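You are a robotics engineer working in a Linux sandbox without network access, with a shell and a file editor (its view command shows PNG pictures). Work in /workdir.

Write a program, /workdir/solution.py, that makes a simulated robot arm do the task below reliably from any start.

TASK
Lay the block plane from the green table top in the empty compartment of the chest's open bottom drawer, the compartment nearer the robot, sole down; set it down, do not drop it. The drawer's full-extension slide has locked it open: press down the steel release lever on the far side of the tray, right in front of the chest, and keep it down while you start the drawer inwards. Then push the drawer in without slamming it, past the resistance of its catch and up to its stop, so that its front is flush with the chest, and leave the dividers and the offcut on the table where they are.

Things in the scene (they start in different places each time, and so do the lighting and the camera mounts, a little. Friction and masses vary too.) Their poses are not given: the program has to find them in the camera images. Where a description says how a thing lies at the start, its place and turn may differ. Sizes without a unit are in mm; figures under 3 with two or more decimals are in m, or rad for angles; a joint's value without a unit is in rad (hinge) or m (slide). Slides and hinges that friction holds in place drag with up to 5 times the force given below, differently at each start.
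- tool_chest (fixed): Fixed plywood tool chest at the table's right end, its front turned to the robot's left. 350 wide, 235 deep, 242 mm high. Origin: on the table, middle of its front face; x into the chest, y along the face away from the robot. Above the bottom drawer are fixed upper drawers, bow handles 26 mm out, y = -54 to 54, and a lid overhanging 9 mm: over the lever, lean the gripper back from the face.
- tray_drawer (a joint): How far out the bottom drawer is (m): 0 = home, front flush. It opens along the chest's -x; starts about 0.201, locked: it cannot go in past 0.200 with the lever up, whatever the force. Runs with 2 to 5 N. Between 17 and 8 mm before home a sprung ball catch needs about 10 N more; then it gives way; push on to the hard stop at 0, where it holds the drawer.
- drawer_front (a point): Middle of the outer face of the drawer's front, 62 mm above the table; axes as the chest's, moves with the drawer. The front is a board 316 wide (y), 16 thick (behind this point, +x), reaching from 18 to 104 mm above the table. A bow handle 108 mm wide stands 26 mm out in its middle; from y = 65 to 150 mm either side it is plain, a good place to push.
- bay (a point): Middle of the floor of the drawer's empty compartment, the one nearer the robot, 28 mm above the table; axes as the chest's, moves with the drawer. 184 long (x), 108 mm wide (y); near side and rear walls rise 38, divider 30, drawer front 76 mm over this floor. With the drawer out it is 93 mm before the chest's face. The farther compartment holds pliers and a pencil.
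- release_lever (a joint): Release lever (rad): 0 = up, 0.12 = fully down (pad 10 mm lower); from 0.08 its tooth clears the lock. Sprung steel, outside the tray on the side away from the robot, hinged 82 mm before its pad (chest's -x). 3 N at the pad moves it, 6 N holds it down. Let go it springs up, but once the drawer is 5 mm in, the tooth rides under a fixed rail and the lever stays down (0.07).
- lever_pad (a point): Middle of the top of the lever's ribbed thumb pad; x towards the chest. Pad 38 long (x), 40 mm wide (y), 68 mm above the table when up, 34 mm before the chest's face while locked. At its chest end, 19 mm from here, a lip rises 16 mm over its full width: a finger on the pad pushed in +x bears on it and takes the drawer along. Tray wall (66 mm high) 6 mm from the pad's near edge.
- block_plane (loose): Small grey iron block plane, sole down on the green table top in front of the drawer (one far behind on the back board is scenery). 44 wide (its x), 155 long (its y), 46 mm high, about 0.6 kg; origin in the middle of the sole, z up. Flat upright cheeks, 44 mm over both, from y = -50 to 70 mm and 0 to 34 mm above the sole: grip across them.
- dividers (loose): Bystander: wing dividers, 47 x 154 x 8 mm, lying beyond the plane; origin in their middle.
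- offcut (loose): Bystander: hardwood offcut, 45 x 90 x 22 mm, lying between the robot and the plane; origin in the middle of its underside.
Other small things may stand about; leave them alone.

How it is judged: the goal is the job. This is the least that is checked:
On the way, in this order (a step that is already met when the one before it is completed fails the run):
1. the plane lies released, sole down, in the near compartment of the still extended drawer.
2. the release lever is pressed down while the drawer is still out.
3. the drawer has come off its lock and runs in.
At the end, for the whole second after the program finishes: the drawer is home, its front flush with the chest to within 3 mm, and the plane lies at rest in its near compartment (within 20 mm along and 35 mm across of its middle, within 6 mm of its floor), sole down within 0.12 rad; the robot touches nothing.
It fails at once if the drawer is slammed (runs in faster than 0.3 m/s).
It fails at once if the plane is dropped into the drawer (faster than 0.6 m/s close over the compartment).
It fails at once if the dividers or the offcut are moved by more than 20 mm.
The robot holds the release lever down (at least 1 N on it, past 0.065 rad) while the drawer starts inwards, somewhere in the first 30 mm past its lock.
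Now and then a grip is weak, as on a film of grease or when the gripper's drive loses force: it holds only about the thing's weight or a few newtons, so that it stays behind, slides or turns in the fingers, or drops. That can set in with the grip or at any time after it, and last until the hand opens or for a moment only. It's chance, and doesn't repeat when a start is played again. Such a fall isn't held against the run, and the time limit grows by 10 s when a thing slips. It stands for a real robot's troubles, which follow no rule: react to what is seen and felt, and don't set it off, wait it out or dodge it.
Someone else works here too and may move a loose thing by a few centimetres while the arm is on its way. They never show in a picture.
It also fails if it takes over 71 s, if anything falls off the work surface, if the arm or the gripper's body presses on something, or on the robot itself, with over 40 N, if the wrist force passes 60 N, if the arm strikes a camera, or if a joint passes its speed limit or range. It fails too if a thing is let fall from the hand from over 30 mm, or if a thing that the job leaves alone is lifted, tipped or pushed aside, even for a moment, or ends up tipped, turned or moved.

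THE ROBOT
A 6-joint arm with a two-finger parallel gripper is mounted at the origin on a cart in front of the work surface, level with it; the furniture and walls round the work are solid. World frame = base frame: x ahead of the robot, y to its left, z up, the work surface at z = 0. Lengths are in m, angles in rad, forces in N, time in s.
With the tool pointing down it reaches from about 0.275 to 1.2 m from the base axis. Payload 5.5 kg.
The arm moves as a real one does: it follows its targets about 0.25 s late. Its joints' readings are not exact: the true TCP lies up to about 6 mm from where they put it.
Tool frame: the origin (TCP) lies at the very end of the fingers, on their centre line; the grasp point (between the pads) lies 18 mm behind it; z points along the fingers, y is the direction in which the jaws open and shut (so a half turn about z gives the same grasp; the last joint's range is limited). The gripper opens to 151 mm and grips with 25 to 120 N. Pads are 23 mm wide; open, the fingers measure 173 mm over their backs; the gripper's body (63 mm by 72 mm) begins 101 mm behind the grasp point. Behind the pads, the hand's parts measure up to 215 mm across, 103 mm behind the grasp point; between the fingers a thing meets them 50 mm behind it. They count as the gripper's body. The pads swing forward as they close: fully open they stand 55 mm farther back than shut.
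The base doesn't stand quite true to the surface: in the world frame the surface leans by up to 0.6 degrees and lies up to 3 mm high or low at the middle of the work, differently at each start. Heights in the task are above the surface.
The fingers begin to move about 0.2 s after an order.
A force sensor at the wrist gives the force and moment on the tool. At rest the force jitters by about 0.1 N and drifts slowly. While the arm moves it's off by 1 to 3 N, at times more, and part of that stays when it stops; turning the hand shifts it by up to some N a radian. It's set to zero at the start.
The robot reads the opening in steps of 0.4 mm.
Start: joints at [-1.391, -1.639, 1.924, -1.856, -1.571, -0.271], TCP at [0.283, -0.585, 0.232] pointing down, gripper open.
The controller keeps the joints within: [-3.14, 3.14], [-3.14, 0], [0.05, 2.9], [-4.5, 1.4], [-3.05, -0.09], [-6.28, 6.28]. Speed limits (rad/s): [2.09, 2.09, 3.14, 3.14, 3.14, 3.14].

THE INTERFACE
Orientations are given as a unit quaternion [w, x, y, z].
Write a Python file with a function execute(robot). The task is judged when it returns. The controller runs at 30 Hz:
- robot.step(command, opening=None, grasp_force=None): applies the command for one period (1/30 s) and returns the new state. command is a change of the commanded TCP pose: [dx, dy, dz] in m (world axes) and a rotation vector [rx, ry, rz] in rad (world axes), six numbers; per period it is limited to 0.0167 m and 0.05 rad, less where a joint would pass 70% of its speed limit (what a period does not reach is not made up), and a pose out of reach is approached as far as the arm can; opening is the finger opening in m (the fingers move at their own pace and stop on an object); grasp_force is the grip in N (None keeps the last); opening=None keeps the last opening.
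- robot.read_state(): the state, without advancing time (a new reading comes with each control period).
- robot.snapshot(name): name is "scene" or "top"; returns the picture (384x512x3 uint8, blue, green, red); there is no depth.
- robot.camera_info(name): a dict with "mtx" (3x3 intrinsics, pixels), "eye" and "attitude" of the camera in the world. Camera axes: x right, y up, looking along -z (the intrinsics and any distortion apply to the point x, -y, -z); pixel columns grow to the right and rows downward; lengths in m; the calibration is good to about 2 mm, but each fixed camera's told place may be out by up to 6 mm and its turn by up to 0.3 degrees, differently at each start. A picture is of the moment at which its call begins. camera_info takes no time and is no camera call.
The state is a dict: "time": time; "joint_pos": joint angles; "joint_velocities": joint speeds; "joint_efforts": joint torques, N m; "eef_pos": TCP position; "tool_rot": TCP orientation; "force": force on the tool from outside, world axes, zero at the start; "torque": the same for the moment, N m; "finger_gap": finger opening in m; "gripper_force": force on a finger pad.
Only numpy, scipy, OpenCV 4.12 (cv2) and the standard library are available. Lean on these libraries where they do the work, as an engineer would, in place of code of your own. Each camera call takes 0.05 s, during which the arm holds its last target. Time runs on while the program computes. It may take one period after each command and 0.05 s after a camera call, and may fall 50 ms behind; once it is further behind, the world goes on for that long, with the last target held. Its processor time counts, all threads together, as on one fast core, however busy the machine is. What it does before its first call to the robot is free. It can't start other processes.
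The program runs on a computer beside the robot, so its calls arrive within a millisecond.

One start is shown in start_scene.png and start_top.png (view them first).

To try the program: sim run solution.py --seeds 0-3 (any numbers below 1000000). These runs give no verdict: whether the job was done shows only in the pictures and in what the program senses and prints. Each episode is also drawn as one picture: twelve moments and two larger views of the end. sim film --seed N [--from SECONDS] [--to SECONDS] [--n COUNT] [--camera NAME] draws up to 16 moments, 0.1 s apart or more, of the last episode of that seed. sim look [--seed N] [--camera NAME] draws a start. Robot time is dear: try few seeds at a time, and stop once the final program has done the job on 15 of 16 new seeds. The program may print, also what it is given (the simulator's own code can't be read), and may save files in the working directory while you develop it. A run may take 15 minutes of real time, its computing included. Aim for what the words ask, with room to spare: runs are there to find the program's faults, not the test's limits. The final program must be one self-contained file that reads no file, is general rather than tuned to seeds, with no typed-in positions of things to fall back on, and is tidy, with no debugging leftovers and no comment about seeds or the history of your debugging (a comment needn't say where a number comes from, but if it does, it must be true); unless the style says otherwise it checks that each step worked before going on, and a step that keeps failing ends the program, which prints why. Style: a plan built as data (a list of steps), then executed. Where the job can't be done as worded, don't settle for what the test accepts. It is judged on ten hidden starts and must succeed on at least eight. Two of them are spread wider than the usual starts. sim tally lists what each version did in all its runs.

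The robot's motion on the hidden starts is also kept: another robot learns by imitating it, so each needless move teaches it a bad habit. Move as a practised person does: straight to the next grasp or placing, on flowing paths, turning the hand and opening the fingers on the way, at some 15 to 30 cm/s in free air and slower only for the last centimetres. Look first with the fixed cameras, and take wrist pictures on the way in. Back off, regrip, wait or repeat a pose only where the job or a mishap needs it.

View /workdir/start_scene.png

View /workdir/start_top.png

```bash
cd /workdir; ls -la; sim --help; sim run --help; sim look --help; sim film --help; nproc; python3 -c "import cv2,scipy,sys;print(sys.version,scipy.__version__)"
```

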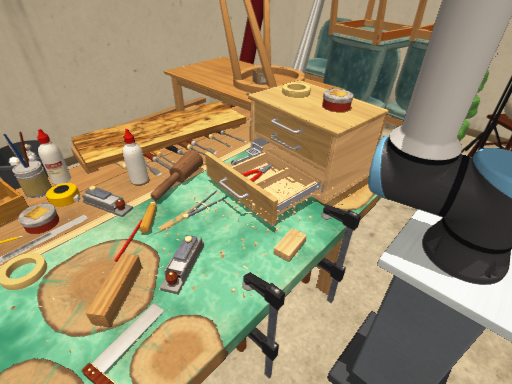

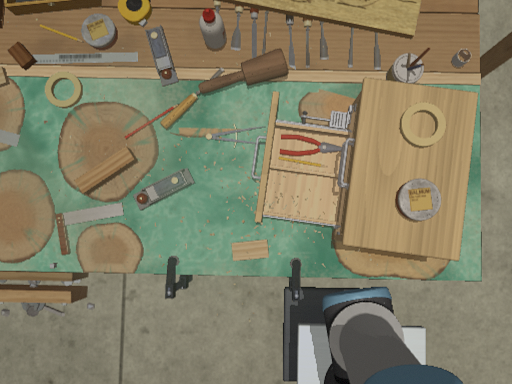

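```text
total 596
drwxr-xr-x  3 agent agent   4096 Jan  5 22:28 .
drwxr-xr-x 23 root  root    4096 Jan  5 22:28 ..
drwxr-xr-x  2 agent agent   4096 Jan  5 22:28 pics
-rw-r--r--  1 agent agent 316009 Jan  1  1970 start_scene.png
-rw-r--r--  1 agent agent 276560 Jan  1  1970 start_top.png
usage: sim [-h] {run,look,film,tally} ...

positional arguments:
  {run,look,film,tally}

options:
  -h, --help            show this help message and exit
usage: sim run [-h] [--seeds SEEDS] [--film] program

positional arguments:
  program

options:
  -h, --help     show this help message and exit
  --seeds SEEDS
  --film
usage: sim look [-h] [--seed SEED] [--camera CAMERA]

options:
  -h, --help       show this help message and exit
  --seed SEED
  --camera CAMERA
usage: sim film [-h] [--seed SEED] [--from START] [--to STOP] [--n N]
                [--camera CAMERA]

options:
  -h, --help       show this help message and exit
  --seed SEED
  --from START
  --to STOP
  --n N
  --camera CAMERA
4
3.13.15 (main, Aug  5 2026, 12:25:43) [GCC 15.3.0] 1.16.1
```

```bash
cd /workdir; mkdir -p data; cat > grab.py <<'E'
import numpy as np, cv2, pickle, os, time
def execute(robot):
    d={n:(robot.snapshot(n),robot.camera_info(n)) for n in('scene','top')}
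    d['state']=robot.read_state()
    k=len(os.listdir('/workdir/data'))
    name='/workdir/data/g_%.5f.pkl'%d['top'][1]['eye'][0]
    pickle.dump(d,open(name,'wb'))
    print(name,d['scene'][1],d['top'][1],d['state'])
E
time sim run grab.py --seeds 0-1; ls data pics; sim look --seed 2; sim look --seed 2 --camera top
```

```text
seed 0: ran (1.4 s)
  peaks (forces smoothed over 0.04 s; joint_speed as a share of its limit): {'wrist_N': 0.03, 'joint_speed': 0.0}
  printed:
    /workdir/data/g_0.41653.pkl {'mtx': array([[310.74474244,   0.        , 255.71247405],
           [  0.        , 310.74474244, 192.41242127],
           [  0.        ,   0.        ,   1.        ]]), 'eye': array([0.05025797, 0.72678298, 0.57506146]), 'attitude': array([-0.30267428, -0.16286481,  0.4127955 ,  0.84348279])} {'mtx': array([[545.55843726,   0.        , 265.28719054],
           [  0.        , 545.55843726, 185.10025161],
           [  0.        ,   0.        ,   1.        ]]), 'eye': array([0.41653366, 0.25508129, 1.3839877 ]), 'attitude': array([ 0.70745291,  0.02914955, -0.02631323, -0.70566869])} {'time': 0.1, 'joint_pos': array([-1.39100054, -1.63869899,  1.92419964, -1.85630003, -1.57079871,
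           -0.27100011]), 'joint_velocities': array([ 0.00131202, -0.00093339, -0.00020287,  0.00064878, -0.00056465,
            0.00331332]), 'joint_efforts': array([-2.44659845e-01, -4.00689230e+01, -4.72948441e+01, -4.53776309e+00,
            9.20670243e-03,  8.08257250e-03]), 'eef_pos': array([ 0.28319376, -0.58508348,  0.23201048]), 'tool_rot': array([ 1.92835111e-06,  8.47254997e-01, -5.31186380e-01,  1.48103815e-07]), 'force': array([-0.01183085, -0.05432811,  0.03732671]), 'torque': array([-0.00074853,  0.00297007, -0.00470713]), 'gripper_force': 0.0, 'finger_gap': 0.150696}
seed 1: ran (1.4 s)
  peaks (forces smoothed over 0.04 s; joint_speed as a share of its limit): {'wrist_N': 0.05, 'joint_speed': 0.0}
  printed:
    /workdir/data/g_0.42747.pkl {'mtx': array([[310.74474244,   0.        , 255.71247405],
           [  0.        , 310.74474244, 192.41242127],
           [  0.        ,   0.        ,   1.        ]]), 'eye': array([0.07108173, 0.74867504, 0.57552211]), 'attitude': array([-0.33150088, -0.16269537,  0.4115626 ,  0.83321882])} {'mtx': array([[545.55843726,   0.        , 265.28719054],
           [  0.        , 545.55843726, 185.10025161],
           [  0.        ,   0.        ,   1.        ]]), 'eye': array([0.42747216, 0.25284783, 1.37732393]), 'attitude': array([-0.70013349, -0.01382563,  0.01855172,  0.71363701])} {'time': 0.1, 'joint_pos': array([-1.39099948, -1.63869892,  1.9242016 , -1.85630081, -1.57079785,
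           -0.2710016 ]), 'joint_velocities': array([ 4.95092622e-05,  1.30008023e-04,  3.17154428e-05,  1.93978057e-03,
            2.70727404e-04, -2.18146433e-04]), 'joint_efforts': array([ 3.08332494e-01, -4.04340749e+01, -4.72285494e+01, -4.52032193e+00,
            5.91927160e-02,  1.15333323e-02]), 'eef_pos': array([ 0.28319458, -0.58508235,  0.23200923]), 'tool_rot': array([ 1.18153540e-06,  8.47255676e-01, -5.31185297e-01,  4.90527442e-08]), 'force': array([0.0857932 , 0.006228  , 0.00658095]), 'torque': array([ 0.00665237,  0.00842384, -0.00363541]), 'gripper_force': 0.0, 'finger_gap': 0.150696}
2 run
data:
g_0.41653.pkl
g_0.42747.pkl

pics:
picture: /workdir/pics/look_1.png
picture: /workdir/pics/look_2.png

real	0m4.438s
user	0m0.018s
sys	0m0.004s
```

```bash
cd /workdir; rm data/*; sed -i 's/print(name.*/print(name)/' grab.py; sim run grab.py --seeds 0-23 > log.txt; python3 - <<'E'
import re,os,pickle,cv2,numpy as np
t=open('log.txt').read()
for s,n in re.findall(r'seed (\d+):.*?(/workdir/data/\S+)',t,re.S): os.rename(n,f'data/s{s}.pkl')
for c in('top','scene'):
  for h in range(2):
    ims=[pickle.load(open(f'data/s{s}.pkl','rb'))[c][0] for s in range(12*h,12*h+12)]
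    cv2.imwrite(f'm_{c}{h}.png',np.vstack([np.hstack(ims[i*4:i*4+4]) for i in range(3)]))
E
```

View /workdir/m_top0.png

View /workdir/m_scene0.png

View /workdir/m_top1.png

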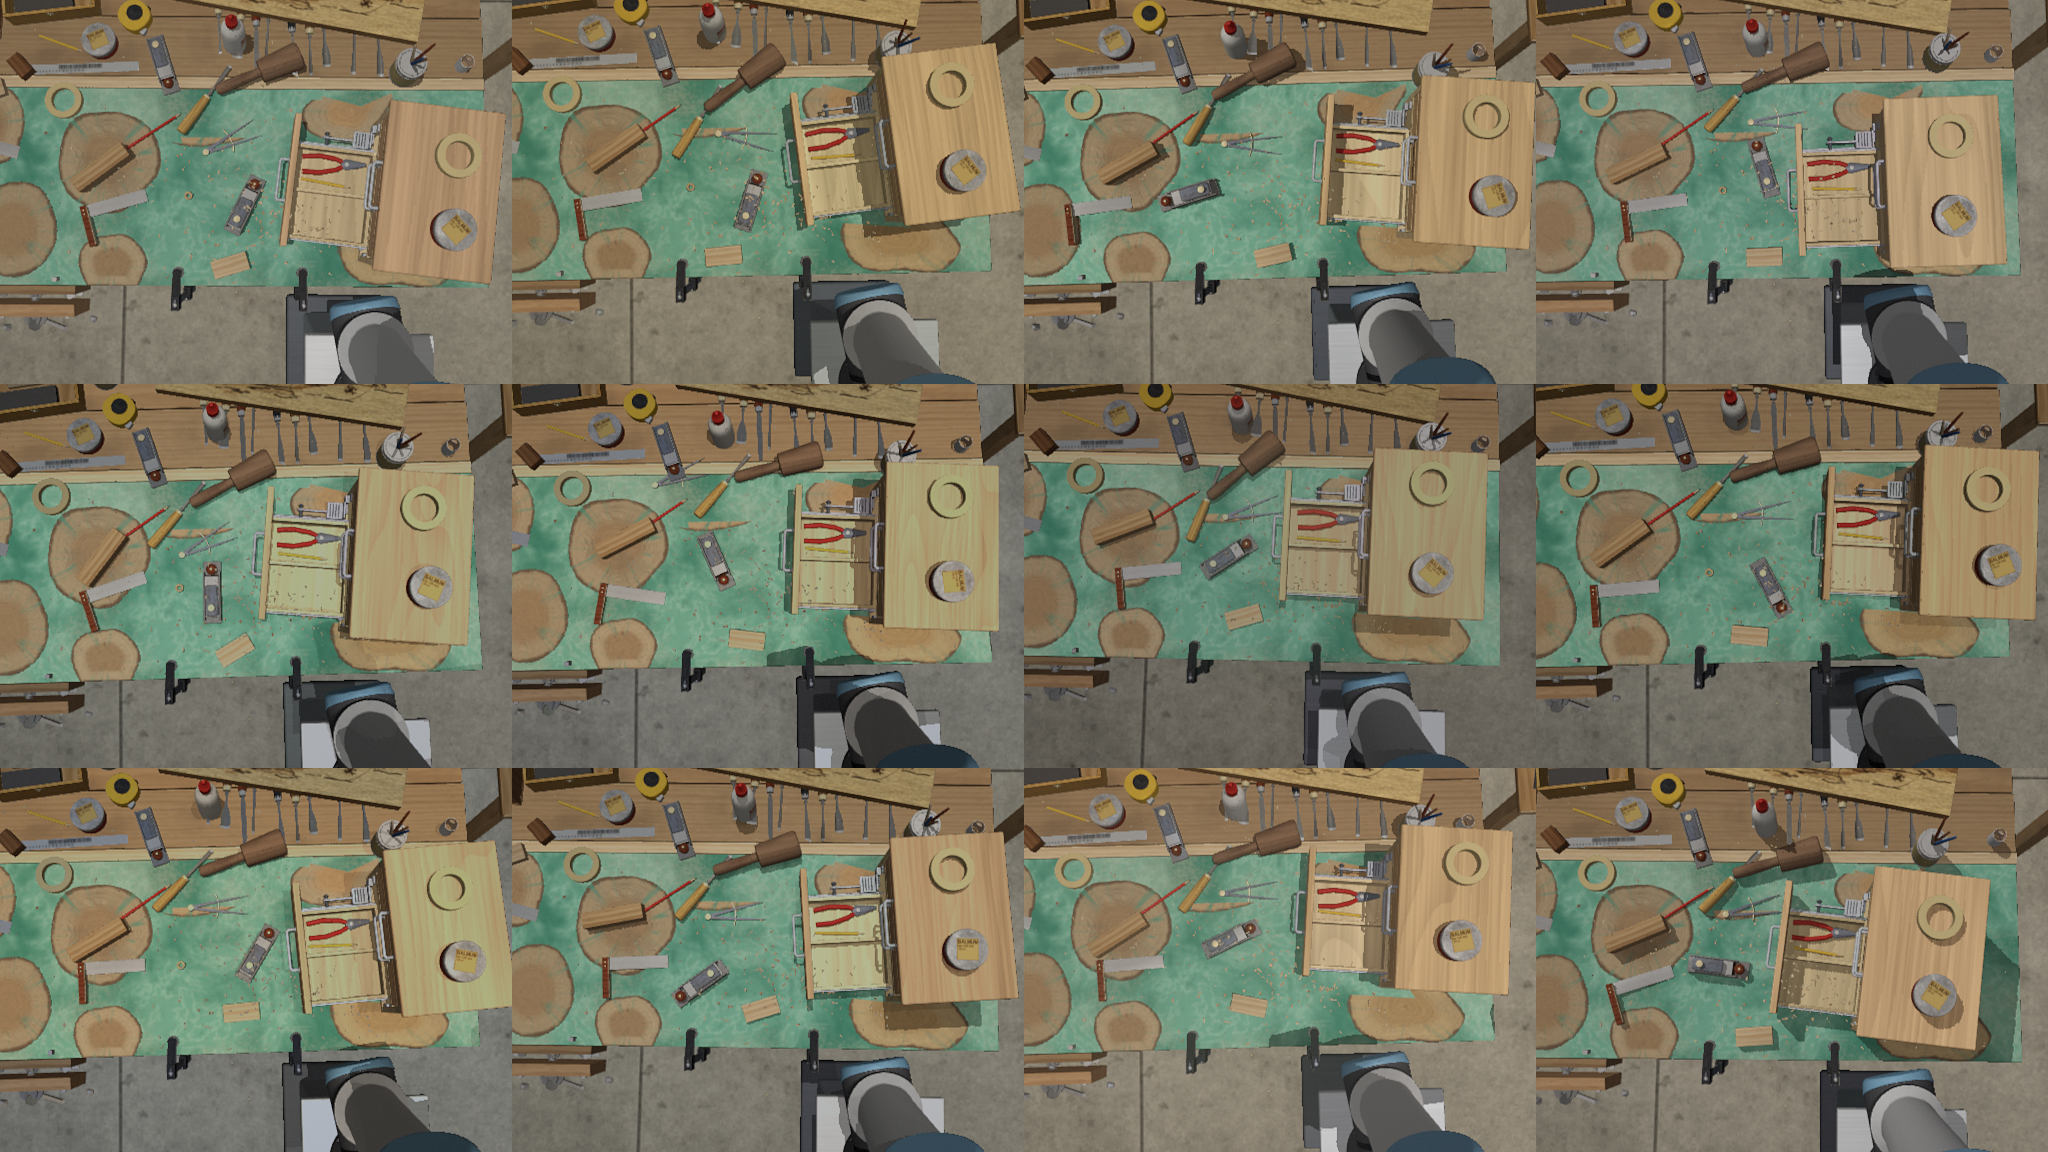

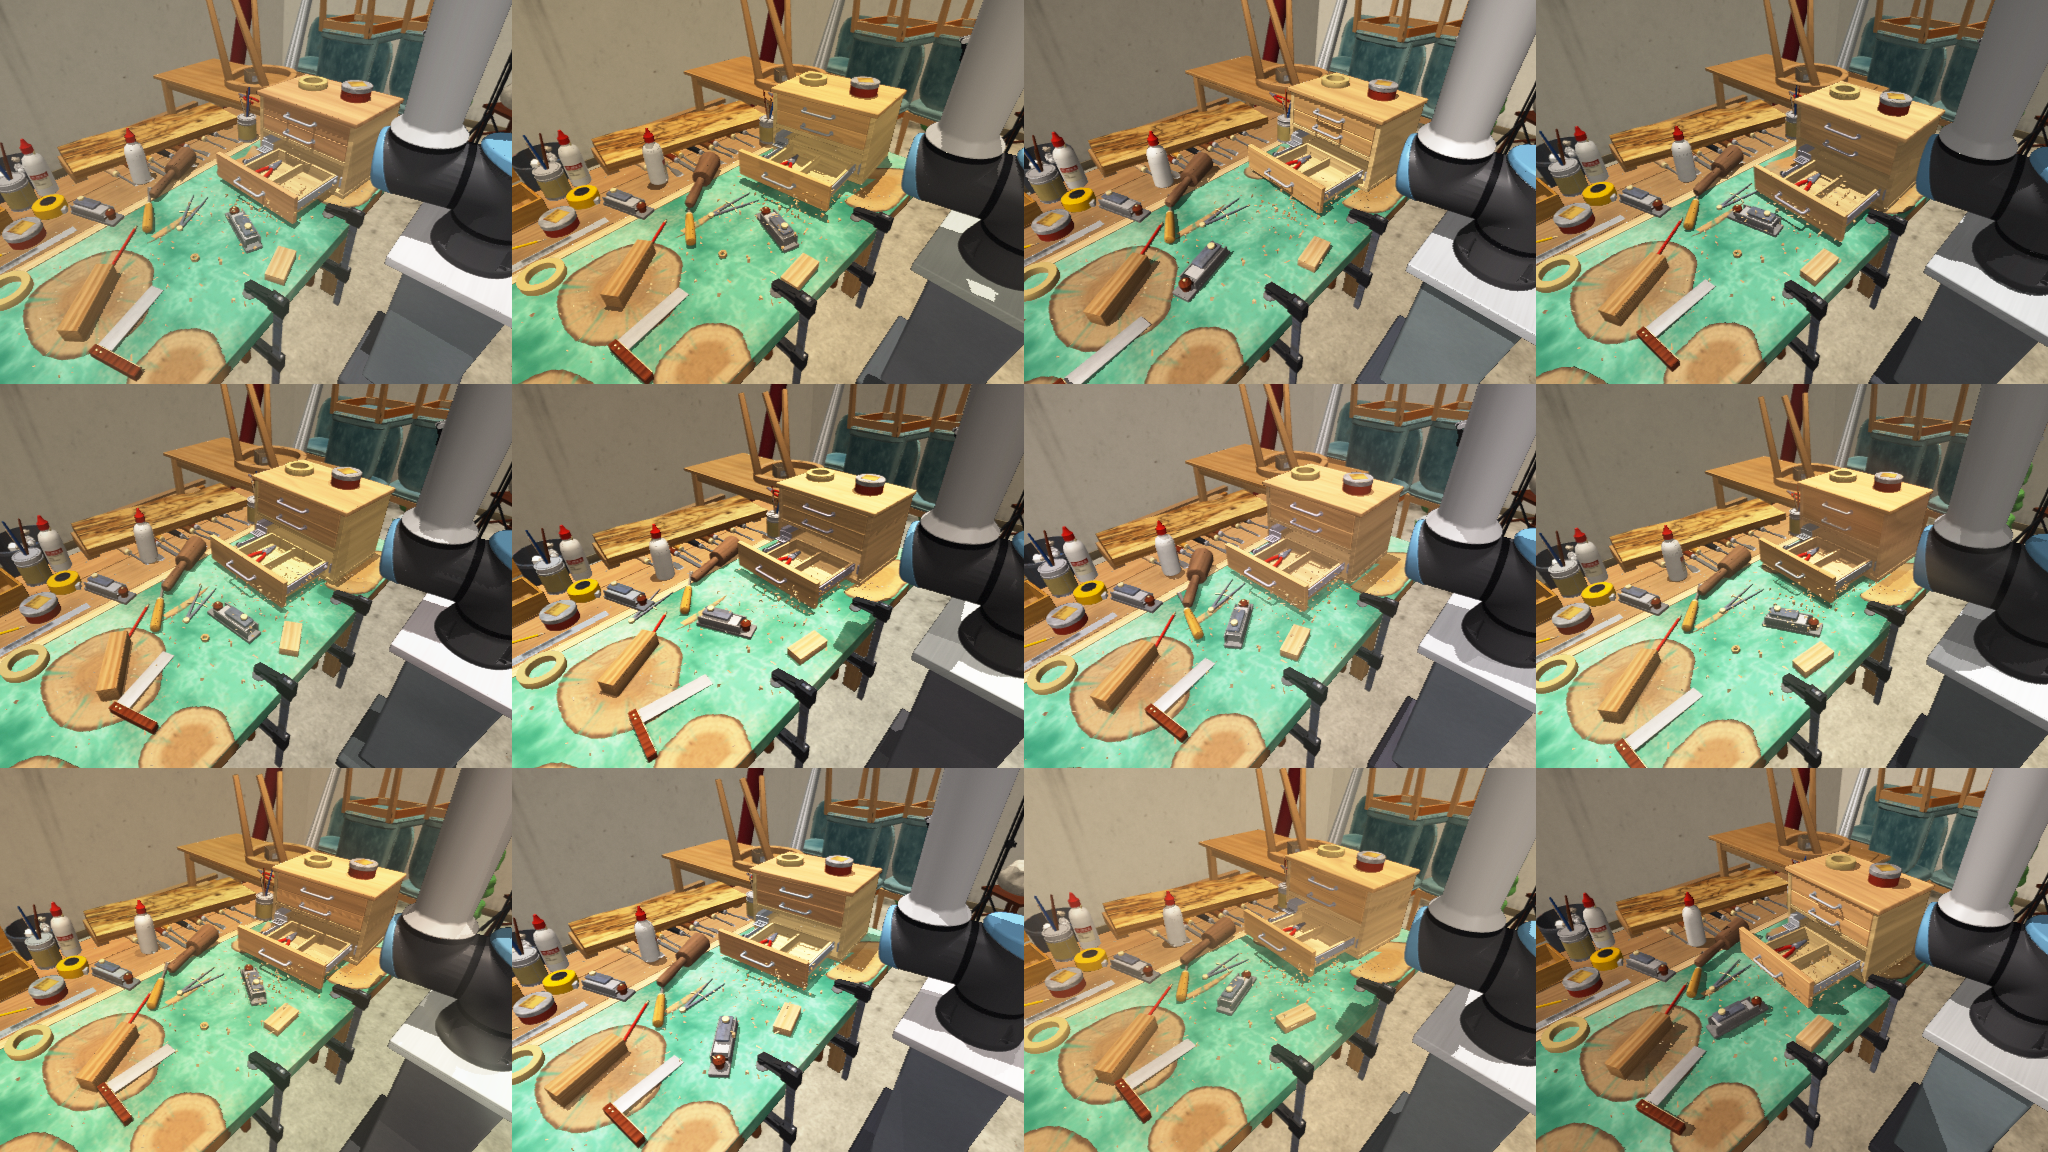

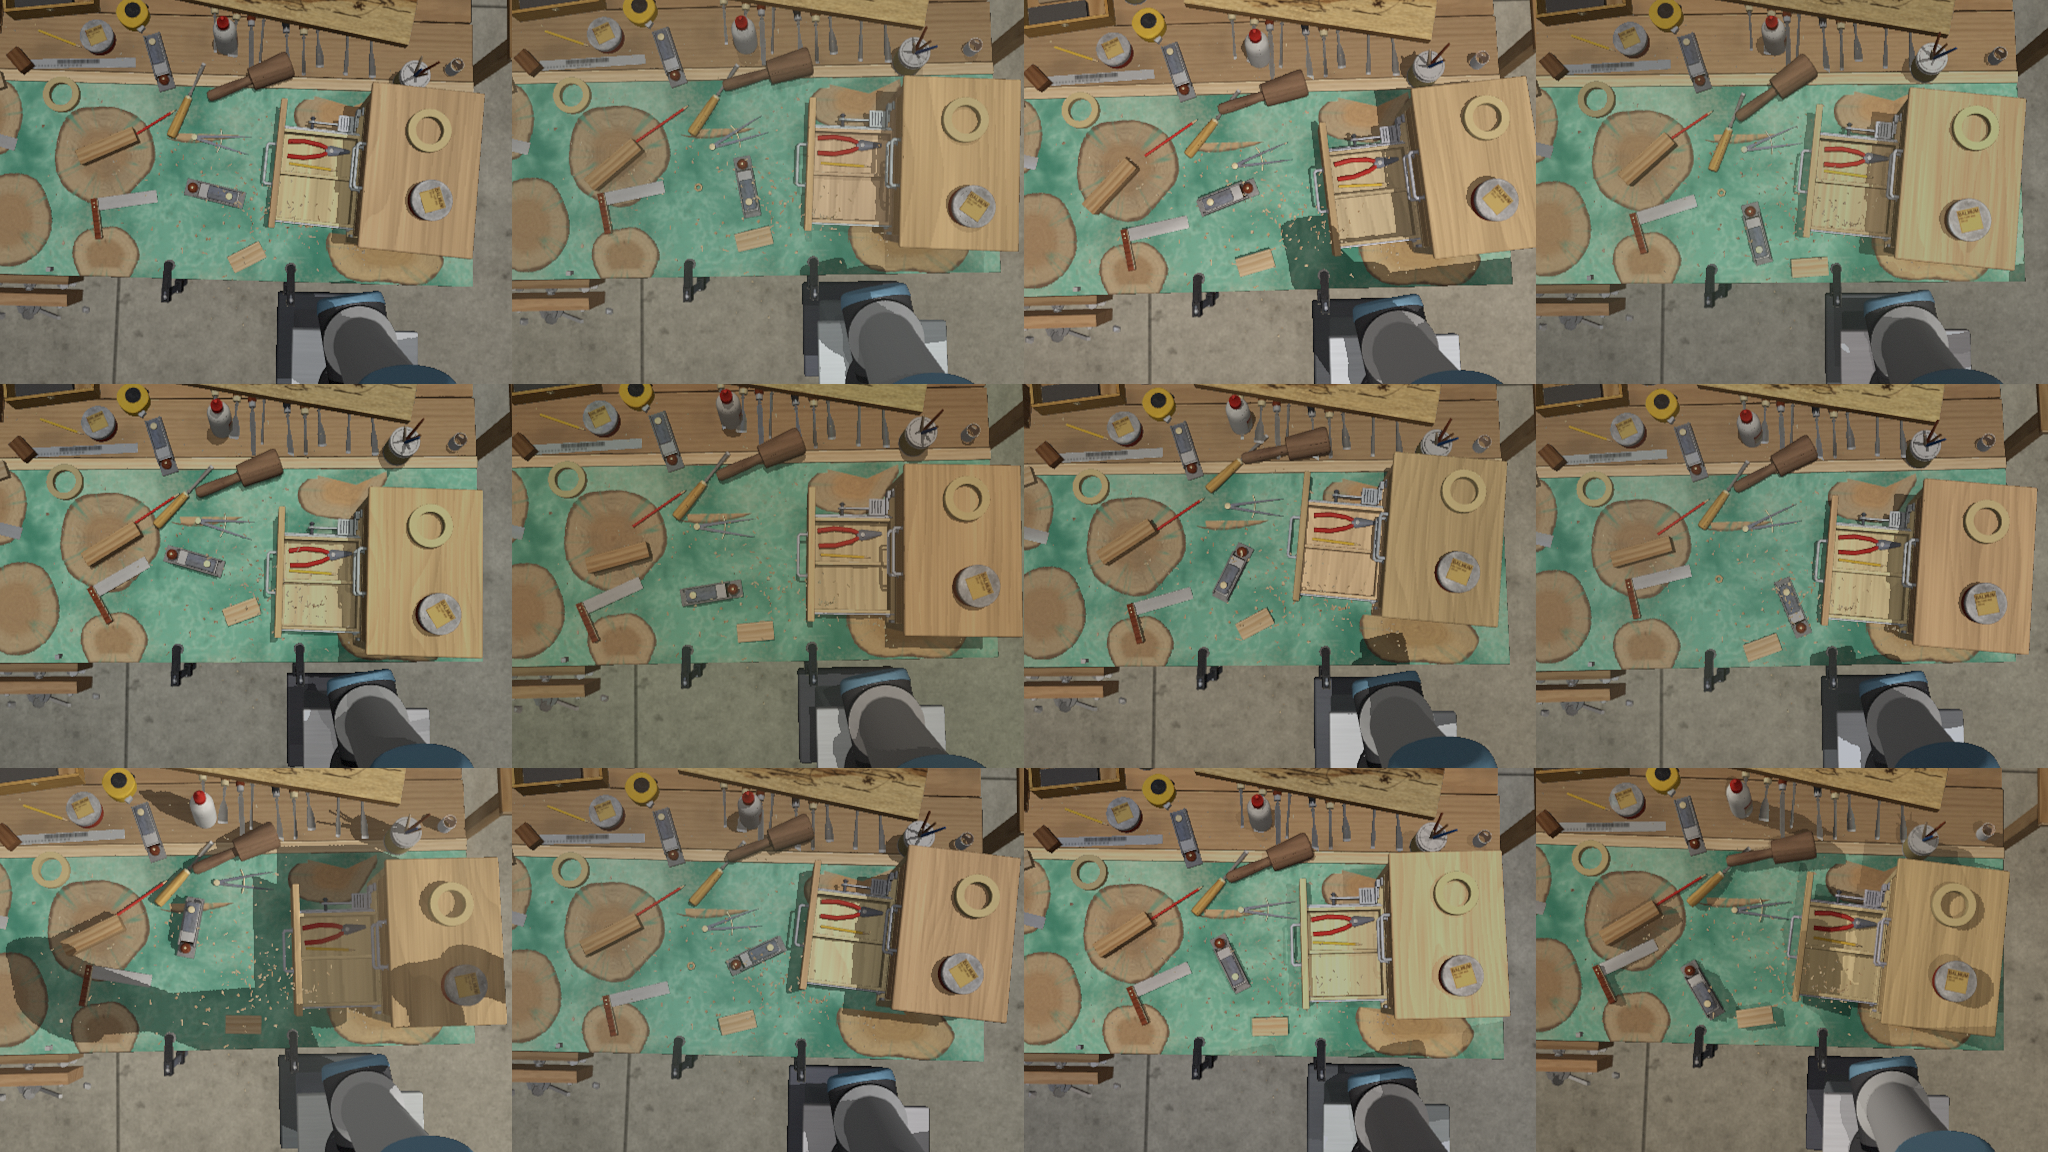

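```bash
cd /workdir; python3 - <<'E'
import pickle,cv2,numpy as np
d=pickle.load(open('data/s22.pkl','rb'))
cv2.imwrite('a.png',cv2.resize(d['top'][0][70:270,170:500],None,fx=5,fy=5,interpolation=cv2.INTER_CUBIC))
d=pickle.load(open('data/s11.pkl','rb'))
cv2.imwrite('b.png',cv2.resize(d['scene'][0][70:290,150:420],None,fx=6,fy=6,interpolation=cv2.INTER_CUBIC))
E
```

View /workdir/a.png

View /workdir/b.png

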